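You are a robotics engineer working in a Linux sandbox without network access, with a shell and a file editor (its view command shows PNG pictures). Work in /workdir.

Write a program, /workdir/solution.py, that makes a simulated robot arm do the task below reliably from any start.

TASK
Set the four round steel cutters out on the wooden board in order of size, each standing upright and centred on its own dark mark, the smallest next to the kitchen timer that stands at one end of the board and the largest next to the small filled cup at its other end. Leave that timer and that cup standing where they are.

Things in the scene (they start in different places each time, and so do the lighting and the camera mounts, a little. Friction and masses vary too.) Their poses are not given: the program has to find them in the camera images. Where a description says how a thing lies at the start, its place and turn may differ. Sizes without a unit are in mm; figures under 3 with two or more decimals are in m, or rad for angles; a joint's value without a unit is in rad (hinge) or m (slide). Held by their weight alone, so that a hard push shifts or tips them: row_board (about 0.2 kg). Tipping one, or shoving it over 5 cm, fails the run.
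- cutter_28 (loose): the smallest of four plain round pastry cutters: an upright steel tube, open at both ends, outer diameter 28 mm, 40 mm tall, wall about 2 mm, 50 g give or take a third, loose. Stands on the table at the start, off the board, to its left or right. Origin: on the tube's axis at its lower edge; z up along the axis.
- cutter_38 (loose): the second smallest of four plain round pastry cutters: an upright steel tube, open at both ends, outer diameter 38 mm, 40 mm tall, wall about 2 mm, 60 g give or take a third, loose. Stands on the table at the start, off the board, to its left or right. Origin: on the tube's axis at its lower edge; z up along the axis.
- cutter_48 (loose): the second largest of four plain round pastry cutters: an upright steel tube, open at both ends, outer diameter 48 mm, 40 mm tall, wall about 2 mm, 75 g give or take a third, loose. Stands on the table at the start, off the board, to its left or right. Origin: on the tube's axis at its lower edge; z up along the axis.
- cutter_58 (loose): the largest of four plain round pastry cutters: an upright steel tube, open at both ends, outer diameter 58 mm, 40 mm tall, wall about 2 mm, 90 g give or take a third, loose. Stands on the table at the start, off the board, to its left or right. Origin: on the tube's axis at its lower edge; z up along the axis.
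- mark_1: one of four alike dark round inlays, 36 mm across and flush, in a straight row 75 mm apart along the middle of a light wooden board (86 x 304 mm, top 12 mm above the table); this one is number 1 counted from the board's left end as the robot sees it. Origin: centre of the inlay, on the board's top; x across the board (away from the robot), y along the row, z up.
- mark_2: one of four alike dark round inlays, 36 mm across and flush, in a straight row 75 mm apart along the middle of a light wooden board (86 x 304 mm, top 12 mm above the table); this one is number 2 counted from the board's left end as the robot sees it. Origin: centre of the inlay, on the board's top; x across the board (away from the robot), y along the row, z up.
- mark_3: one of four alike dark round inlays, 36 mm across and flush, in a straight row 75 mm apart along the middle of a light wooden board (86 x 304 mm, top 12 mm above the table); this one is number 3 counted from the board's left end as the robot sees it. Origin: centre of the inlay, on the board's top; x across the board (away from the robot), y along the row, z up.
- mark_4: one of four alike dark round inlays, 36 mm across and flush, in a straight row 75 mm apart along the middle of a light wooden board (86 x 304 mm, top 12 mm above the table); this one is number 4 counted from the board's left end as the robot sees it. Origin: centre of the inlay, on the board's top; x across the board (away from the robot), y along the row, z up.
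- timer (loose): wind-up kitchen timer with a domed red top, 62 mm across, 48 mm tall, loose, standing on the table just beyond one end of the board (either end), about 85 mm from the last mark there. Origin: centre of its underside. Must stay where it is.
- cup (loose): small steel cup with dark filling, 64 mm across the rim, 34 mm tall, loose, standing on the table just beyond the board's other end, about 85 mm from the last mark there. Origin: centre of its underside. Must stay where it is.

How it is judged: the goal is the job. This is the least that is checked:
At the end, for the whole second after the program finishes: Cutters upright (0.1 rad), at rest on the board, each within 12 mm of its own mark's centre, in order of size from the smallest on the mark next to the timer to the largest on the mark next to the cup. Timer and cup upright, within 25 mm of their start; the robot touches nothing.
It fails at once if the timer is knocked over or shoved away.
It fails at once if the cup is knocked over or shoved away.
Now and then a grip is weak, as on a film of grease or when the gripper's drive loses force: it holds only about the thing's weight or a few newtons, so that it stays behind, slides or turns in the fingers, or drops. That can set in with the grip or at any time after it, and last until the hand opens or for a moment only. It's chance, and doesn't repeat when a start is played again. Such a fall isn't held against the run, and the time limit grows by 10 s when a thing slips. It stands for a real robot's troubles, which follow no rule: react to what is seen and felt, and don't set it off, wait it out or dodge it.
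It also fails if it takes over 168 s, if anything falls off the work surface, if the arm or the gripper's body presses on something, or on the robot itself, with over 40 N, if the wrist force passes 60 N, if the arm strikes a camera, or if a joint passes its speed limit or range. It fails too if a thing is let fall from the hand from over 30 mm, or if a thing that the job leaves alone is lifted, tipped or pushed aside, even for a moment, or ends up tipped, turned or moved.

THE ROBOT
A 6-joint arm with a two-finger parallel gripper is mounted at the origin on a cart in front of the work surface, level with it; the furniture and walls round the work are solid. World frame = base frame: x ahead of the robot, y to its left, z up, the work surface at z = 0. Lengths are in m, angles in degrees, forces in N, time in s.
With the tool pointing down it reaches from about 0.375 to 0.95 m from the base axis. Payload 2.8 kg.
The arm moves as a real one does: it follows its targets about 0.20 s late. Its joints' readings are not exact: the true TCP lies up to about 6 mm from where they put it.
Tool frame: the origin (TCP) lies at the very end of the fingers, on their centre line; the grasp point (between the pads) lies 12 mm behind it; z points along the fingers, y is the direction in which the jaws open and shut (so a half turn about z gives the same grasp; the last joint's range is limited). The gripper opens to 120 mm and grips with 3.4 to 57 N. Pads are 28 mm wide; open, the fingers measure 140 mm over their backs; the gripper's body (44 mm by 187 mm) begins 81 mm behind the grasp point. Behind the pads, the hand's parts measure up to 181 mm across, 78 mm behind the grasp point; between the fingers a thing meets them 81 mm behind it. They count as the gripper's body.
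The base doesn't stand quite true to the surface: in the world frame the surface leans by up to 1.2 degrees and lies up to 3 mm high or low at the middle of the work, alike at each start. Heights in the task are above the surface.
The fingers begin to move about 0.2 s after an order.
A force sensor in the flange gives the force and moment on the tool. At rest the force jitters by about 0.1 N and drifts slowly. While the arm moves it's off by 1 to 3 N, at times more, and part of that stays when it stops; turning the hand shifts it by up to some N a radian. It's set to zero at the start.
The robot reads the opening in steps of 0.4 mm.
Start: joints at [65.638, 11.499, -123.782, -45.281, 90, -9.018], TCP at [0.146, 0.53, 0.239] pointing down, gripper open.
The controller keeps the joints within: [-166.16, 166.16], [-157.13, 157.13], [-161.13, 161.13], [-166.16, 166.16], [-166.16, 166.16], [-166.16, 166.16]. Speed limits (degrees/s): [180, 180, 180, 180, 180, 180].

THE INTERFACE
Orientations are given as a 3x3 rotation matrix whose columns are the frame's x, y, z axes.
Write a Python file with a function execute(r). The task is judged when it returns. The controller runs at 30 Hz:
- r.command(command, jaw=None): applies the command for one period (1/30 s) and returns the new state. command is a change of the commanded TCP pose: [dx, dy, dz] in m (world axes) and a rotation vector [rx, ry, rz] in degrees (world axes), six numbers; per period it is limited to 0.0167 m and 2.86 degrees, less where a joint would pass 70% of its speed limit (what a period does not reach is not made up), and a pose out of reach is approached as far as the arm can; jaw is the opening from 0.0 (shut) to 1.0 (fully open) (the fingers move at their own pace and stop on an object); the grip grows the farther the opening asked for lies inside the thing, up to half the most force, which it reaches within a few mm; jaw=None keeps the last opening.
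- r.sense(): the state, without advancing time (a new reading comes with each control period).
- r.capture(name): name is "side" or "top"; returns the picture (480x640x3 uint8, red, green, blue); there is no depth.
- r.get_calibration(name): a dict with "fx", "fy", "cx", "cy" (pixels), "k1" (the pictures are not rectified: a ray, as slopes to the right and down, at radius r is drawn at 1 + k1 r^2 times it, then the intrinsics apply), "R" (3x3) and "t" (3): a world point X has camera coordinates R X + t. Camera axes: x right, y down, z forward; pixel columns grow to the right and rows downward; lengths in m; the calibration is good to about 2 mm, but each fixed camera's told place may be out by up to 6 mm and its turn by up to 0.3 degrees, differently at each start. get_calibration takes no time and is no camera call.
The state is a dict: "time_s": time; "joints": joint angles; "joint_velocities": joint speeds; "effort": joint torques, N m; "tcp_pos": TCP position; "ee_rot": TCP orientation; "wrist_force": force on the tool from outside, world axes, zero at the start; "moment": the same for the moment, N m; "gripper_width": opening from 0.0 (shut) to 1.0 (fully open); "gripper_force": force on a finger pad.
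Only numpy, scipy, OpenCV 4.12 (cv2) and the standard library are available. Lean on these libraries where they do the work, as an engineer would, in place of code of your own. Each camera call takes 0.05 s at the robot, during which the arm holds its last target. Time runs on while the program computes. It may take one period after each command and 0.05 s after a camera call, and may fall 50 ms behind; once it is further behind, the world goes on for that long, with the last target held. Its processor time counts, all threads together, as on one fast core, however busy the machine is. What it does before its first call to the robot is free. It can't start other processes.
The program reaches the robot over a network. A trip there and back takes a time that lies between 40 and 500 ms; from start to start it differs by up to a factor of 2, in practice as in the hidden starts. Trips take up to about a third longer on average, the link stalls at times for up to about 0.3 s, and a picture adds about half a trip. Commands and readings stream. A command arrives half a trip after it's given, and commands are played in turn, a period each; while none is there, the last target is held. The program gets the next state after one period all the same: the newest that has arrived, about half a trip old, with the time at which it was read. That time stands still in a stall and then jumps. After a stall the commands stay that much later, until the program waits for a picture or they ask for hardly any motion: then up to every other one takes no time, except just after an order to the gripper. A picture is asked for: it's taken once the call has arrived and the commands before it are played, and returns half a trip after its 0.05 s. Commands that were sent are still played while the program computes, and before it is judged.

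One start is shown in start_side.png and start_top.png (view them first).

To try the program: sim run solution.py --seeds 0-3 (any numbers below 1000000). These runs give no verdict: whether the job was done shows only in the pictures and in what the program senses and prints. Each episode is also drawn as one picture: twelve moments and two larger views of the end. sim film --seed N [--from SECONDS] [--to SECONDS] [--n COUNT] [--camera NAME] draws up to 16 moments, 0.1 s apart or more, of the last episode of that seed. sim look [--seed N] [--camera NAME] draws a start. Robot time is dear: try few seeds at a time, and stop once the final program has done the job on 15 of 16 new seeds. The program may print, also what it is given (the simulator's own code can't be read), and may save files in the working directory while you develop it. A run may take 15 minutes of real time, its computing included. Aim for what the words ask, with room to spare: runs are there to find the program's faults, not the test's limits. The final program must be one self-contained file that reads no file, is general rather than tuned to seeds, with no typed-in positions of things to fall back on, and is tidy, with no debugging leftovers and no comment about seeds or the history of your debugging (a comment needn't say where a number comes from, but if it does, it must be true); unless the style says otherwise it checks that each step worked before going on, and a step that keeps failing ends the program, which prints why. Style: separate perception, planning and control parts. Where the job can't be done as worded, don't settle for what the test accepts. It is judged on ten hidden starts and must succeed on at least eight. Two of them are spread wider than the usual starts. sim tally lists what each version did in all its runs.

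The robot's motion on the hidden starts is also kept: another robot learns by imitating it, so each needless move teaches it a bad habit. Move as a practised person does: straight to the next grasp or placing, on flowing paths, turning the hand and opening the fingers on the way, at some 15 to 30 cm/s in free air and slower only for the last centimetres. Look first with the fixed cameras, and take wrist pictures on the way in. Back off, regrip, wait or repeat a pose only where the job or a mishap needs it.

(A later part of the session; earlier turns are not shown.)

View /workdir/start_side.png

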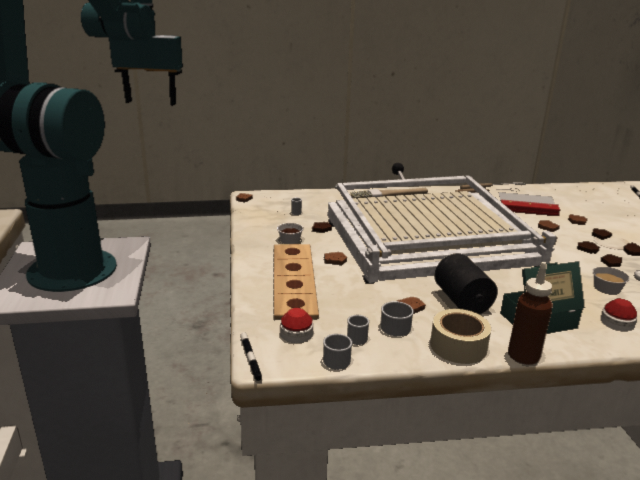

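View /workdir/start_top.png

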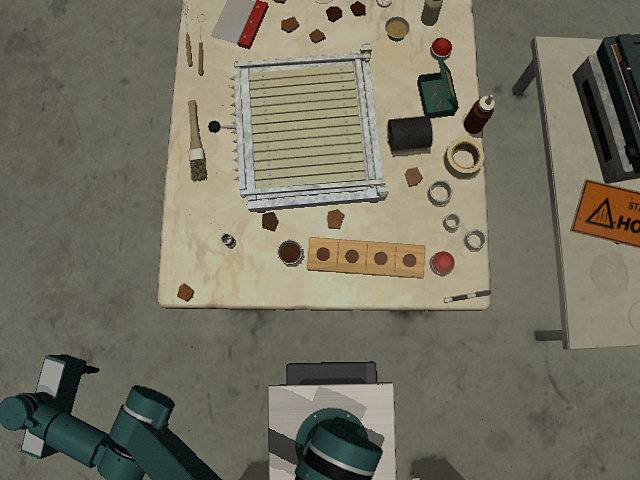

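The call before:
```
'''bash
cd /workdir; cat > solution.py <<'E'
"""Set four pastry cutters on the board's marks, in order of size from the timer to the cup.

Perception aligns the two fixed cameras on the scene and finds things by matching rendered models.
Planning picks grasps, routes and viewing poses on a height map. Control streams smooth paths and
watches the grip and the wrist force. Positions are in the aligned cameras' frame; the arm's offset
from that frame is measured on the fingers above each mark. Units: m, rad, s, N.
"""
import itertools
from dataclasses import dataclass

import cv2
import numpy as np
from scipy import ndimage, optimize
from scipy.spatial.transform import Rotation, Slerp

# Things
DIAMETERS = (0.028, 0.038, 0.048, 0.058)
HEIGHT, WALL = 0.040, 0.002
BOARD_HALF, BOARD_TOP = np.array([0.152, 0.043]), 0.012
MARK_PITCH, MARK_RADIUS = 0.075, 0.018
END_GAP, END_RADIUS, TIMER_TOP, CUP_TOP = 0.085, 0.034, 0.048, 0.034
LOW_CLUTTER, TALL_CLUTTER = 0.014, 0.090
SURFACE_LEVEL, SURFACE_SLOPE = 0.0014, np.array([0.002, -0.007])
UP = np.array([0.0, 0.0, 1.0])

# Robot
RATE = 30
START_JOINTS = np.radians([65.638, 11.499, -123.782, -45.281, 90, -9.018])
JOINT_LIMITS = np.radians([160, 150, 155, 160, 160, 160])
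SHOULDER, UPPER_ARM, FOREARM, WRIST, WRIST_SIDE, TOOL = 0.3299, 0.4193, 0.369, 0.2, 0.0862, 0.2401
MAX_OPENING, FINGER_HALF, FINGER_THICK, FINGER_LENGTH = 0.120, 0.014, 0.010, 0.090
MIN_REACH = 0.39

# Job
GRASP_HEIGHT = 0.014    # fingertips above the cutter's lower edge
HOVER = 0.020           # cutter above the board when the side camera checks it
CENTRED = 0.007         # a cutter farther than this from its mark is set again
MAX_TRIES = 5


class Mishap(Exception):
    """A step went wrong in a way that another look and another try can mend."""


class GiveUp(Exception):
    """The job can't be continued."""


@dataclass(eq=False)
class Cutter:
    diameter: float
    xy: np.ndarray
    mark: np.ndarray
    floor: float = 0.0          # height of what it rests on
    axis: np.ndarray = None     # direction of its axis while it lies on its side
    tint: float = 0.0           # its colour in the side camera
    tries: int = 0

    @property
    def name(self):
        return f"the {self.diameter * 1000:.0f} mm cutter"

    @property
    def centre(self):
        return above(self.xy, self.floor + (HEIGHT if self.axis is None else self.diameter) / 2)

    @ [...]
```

View /workdir/m.png

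```text
3.870917311823985e-05 1.9286924050294465 4.440892098500626e-16
3.385520801343911e-05 1.9508720776499868 4.440892098500626e-16
3.292184434864308e-05 1.9495356032897773 8.881784197001252e-16
2.825748227003322e-05 1.9487600881090197 2.220446049250313e-16
3.229714777789813e-05 1.9509712834227568 8.881784197001252e-16
0 0.63 [(([ 473.1, -425.3]), -0.19, 0.79, ([0.4, 0.4])), (([ 570.9, -155.8]), -0.19, 0.82, ([-1.1, -6.4])), (([ 577.5, -255.2]), -0.19, 0.86, ([-0.7, -3.6])), (([537.6, 271.3]), -0.19, 0.71, ([-0.8, -4.1]))]
    ['58 c0.0 o18 z238/68 0.04s', '48 c0.0 o13 z89/112 0.03s', '38 c0.0 o12 z83/74 0.03s', '28 c0.0 o14 z88/110 0.02s'] [ 444.4 -153.   120. ] 0.023303265000000017
1 0.74 [(([583.5, 320.5]), -0.21, 0.87, ([ 0.1, -1.9])), (([ 457.9, -383.3]), -0.21, 0.81, ([0.2, 0.2])), (([ 579.2, -341.8]), -0.21, 0.8, ([-0. , -0.6])), (([ 521.8, -255.6]), -0.21, 0.81, ([ 0.1, -0.5]))]
    ['58 c0.0 o18 z238/82 0.04s', '48 c0.0 o13 z91/83 0.03s', '28 c0.0 o14 z82/80 0.03s', '38 c0.0 o14 z82/110 0.02s'] [ 371.6 -173.3  120. ] 0.023067871999999934
2 0.73 [(([ 527.4, -395.5]), -0.18, 0.7, ([ 0.2, -0.4])), (([550.5, 331.6]), -0.17, 0.84, ([ -2.4, -17. ])), (([ 476.7, -249.7]), -0.18, 0.65, ([ 0.3, -0.1])), (([ 604.4, -270.8]), -0.17, 0.73, ([ 0. , -0.4]))]
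    ['38 c0.0 o18 z238/77 0.04s', '58 c0.0 o14 z83/118 0.03s', '48 c0.0 o13 z88/112 0.03s', '28 c0.0 o14 z90/77 0.02s'] [ 444.4 -153.   120. ] 0.02304577200000013
3 0.72 [(([ 536.6, -401. ]), -0.17, 0.93, ([0. , 0.2])), (([ 630.8, -290.6]), -0.18, 0.95, ([ 0., -0.])), (([ 502.3, -310.6]), -0.18, 0.95, ([-0.1, -0.3])), (([586. , 305.9]), -0.18, 0.96, ([-0.1, -2.5]))]
    ['58 c0.0 o18 z238/74 0.04s', '48 c0.0 o13 z87/110 0.03s', '38 c0.0 o14 z85/77 0.02s', '28 c0.0 o14 z85/109 0.02s'] [ 426.  -198.6  120. ] 0.023253577999999386
4 0.71 [(([ 666.3, -254.8]), -0.12, 0.9, ([ 0.2, -0.7])), (([ 449.4, -265.2]), -0.11, 0.87, ([ 0.4, -0.3])), (([ 564.4, -301.7]), -0.12, 0.91, ([0.2, 0.1])), (([538.6, 324.5]), -0.12, 0.93, ([0. , 0.2]))]
    ['58 c0.0 o18 z238/79 0.04s', '28 c0.0 o14 z122/83 0.03s', '38 c0.0 o14 z89/95 0.03s', '48 c0.0 o13 z89/112 0.02s'] [ 371.6 -173.3  120. ] 0.02726792699999958
5 0.72 [(([547.4, 291.5]), -0.15, 0.94, ([-0.8, -1. ])), (([ 535.8, -311.3]), -0.14, 0.94, ([ 0. , -0.7])), (([ 455.7, -379.7]), -0.15, 0.92, ([ 0.5, -0.1])), (([ 604.2, -246. ]), -0.16, 0.93, ([ 0. , -1.1]))]
    ['58 c0.0 o18 z238/78 0.04s', '48 c0.0 o13 z89/112 0.04s', '38 c0.0 o14 z84/74 0.03s', '28 c0.0 o14 z87/83 0.02s'] [ 402.9 -242.1  120. ] 0.02223552700000031
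6 0.67 [(([ 557.8, -348.5]), -0.18, 0.91, ([-0.2,  0.2])), (([ 652. , -265.8]), -0.18, 0.92, ([ 0. , -0.1])), (([ 490.9, -206. ]), -0.18, 0.9, ([-0.1, -0.4])), (([577. , 405.8]), -0.18, 0.86, ([-0.2, -1.7]))]
    ['58 c0.0 o18 z238/82 0.04s', '28 c0.0 o14 z82/86 0.04s', '38 c0.0 o14 z92/81 0.03s', '48 c0.0 o13 z85/110 0.03s'] [ 387.7 -133.5  120. ] 0.028752897999999583
7 0.77 [(([ 487.5, -335.1]), -0.14, 0.94, ([ 0., -0.])), (([ 559.3, -284.6]), -0.15, 0.95, ([-0.1,  0.5])), (([ 565.1, -373.9]), -0.15, 0.93, ([ 0.3, -0.9])), (([542.8, 394.1]), -0.15, 0.91, ([-0. , -3.2]))]
    ['58 c0.0 o18 z238/113 0.04s', '28 c0.0 o14 z81/83 0.03s', '38 c0.0 o14 z90/79 0.02s', '48 c0.0 o13 z91/112 0.02s'] [ 444.4 -153.   120. ] 0.021905782999999346
8 0.79 [(([ 599.5, -275.2]), -0.14, 0.87, ([-0.3, -0.9])), (([601.5, 324.2]), -0.16, 0.86, ([-0.6, -0.4])), (([ 616.6, -363.8]), -0.14, 0.86, ([-0.2, -0.3])), (([ 479.5, -313.9]), -0.13, 0.88, ([ 0.8, -0.3]))]
    ['38 c0.0 o18 z238/76 0.04s', '28 c0.0 o14 z82/81 0.03s', '48 c0.0 o13 z90/79 0.02s', '58 c0.0 o14 z81/91 0.02s'] [ 402.9 -242.1  120. ] 0.02070824800000004
9 0.71 [(([655.4, 285.3]), -0.14, 0.94, ([-2.7, -9.8])), (([ 559.3, -134.8]), -0.12, 0.94, ([0.6, 1.7])), (([ 583.6, -363.6]), -0.11, 0.95, ([-0.2, -0.1])), (([ 536.8, -245.2]), -0.13, 0.95, ([-0.2, -0.7]))]
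    ['58 c0.0 o18 z238/107 0.04s', '28 c0.0 o14 z77/76 0.03s', '38 c0.0 o14 z78/75 0.03s', '48 c0.0 o13 z89/116 0.02s'] [354.7 308.3 120. ] 0.020477217999999908
10 0.69 [(([524.4, 409.5]), -0.17, 0.95, ([-0.2, -1.6])), (([ 590.1, -338.5]), -0.19, 0.88, ([ 0.1, -0.2])), (([ 474.1, -241.8]), -0.12, 0.83, ([ 0.2, -0.6])), (([ 549.7, -211.9]), -0.17, 0.85, ([-0.4, -1.9]))]
    ['28 c0.0 o18 z238/80 0.04s', '58 c0.4 o12 z79/111 0.04s', '48 c0.0 o13 z89/109 0.03s', '38 c0.0 o14 z91/79 0.03s'] [ 387.7 -133.5  120. ] 0.02174242100000079
11 0.74 [(([627.7, 329.3]), -0.16, 0.89, ([ 3. , 14.2])), (([ 436.1, -302.2]), -0.16, 0.76, ([ 0.5, -0. ])), (([ 511.1, -364. ]), -0.16, 0.74, ([ 0.3, -0.3])), (([ 571.6, -297.7]), -0.16, 0.82, ([ 0.1, -0.6]))]
    ['28 c0.0 o18 z238/72 0.04s', '38 c0.0 o14 z86/79 0.03s', '48 c0.0 o13 z87/79 0.03s', '58 c0.0 o14 z83/94 0.02s'] [ 387.7 -133.5  120. ] 0.026060509000000565
12 0.76 [(([549. , 261.8]), -0.16, 0.94, ([-0.1, -1.3])), (([ 414.5, -246.9]), -0.16, 0.9, ([ 0.1, -0.3])), (([ 582.7, -362.3]), -0.16, 0.93, ([ 0.4, -0.3])), (([ 472.2, -323.8]), -0.16, 0.91, ([0.5, 0. ]))]
    ['58 c0.0 o18 z238/115 0.05s', '28 c0.0 o14 z78/79 0.03s', '48 c0.0 o13 z82/81 0.02s', '38 c0.0 o14 z84/73 0.02s'] [ 371.6 -173.3  120. ] 0.022649911000000245
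13 0.71 [(([ 555.1, -290. ]), -0.17, 0.91, ([-0. , -0.4])), (([548.7, 302.6]), -0.17, 0.94, ([-0.7, -4.5])), (([ 469.4, -404.8]), -0.18, 0.84, ([ 0. , -0.5])), (([ 599.4, -371.8]), -0.17, 0.9, ([ 0. , -0.5]))]
    ['38 c0.0 o18 z238/77 0.05s', '28 c0.5 o16 z81/93 0.03s', '48 c0.0 o13 z88/78 0.03s', '58 c0.0 o14 z82/93 0.02s'] [ 402.9 -242.1  120. ] 0.02231109600000103
```

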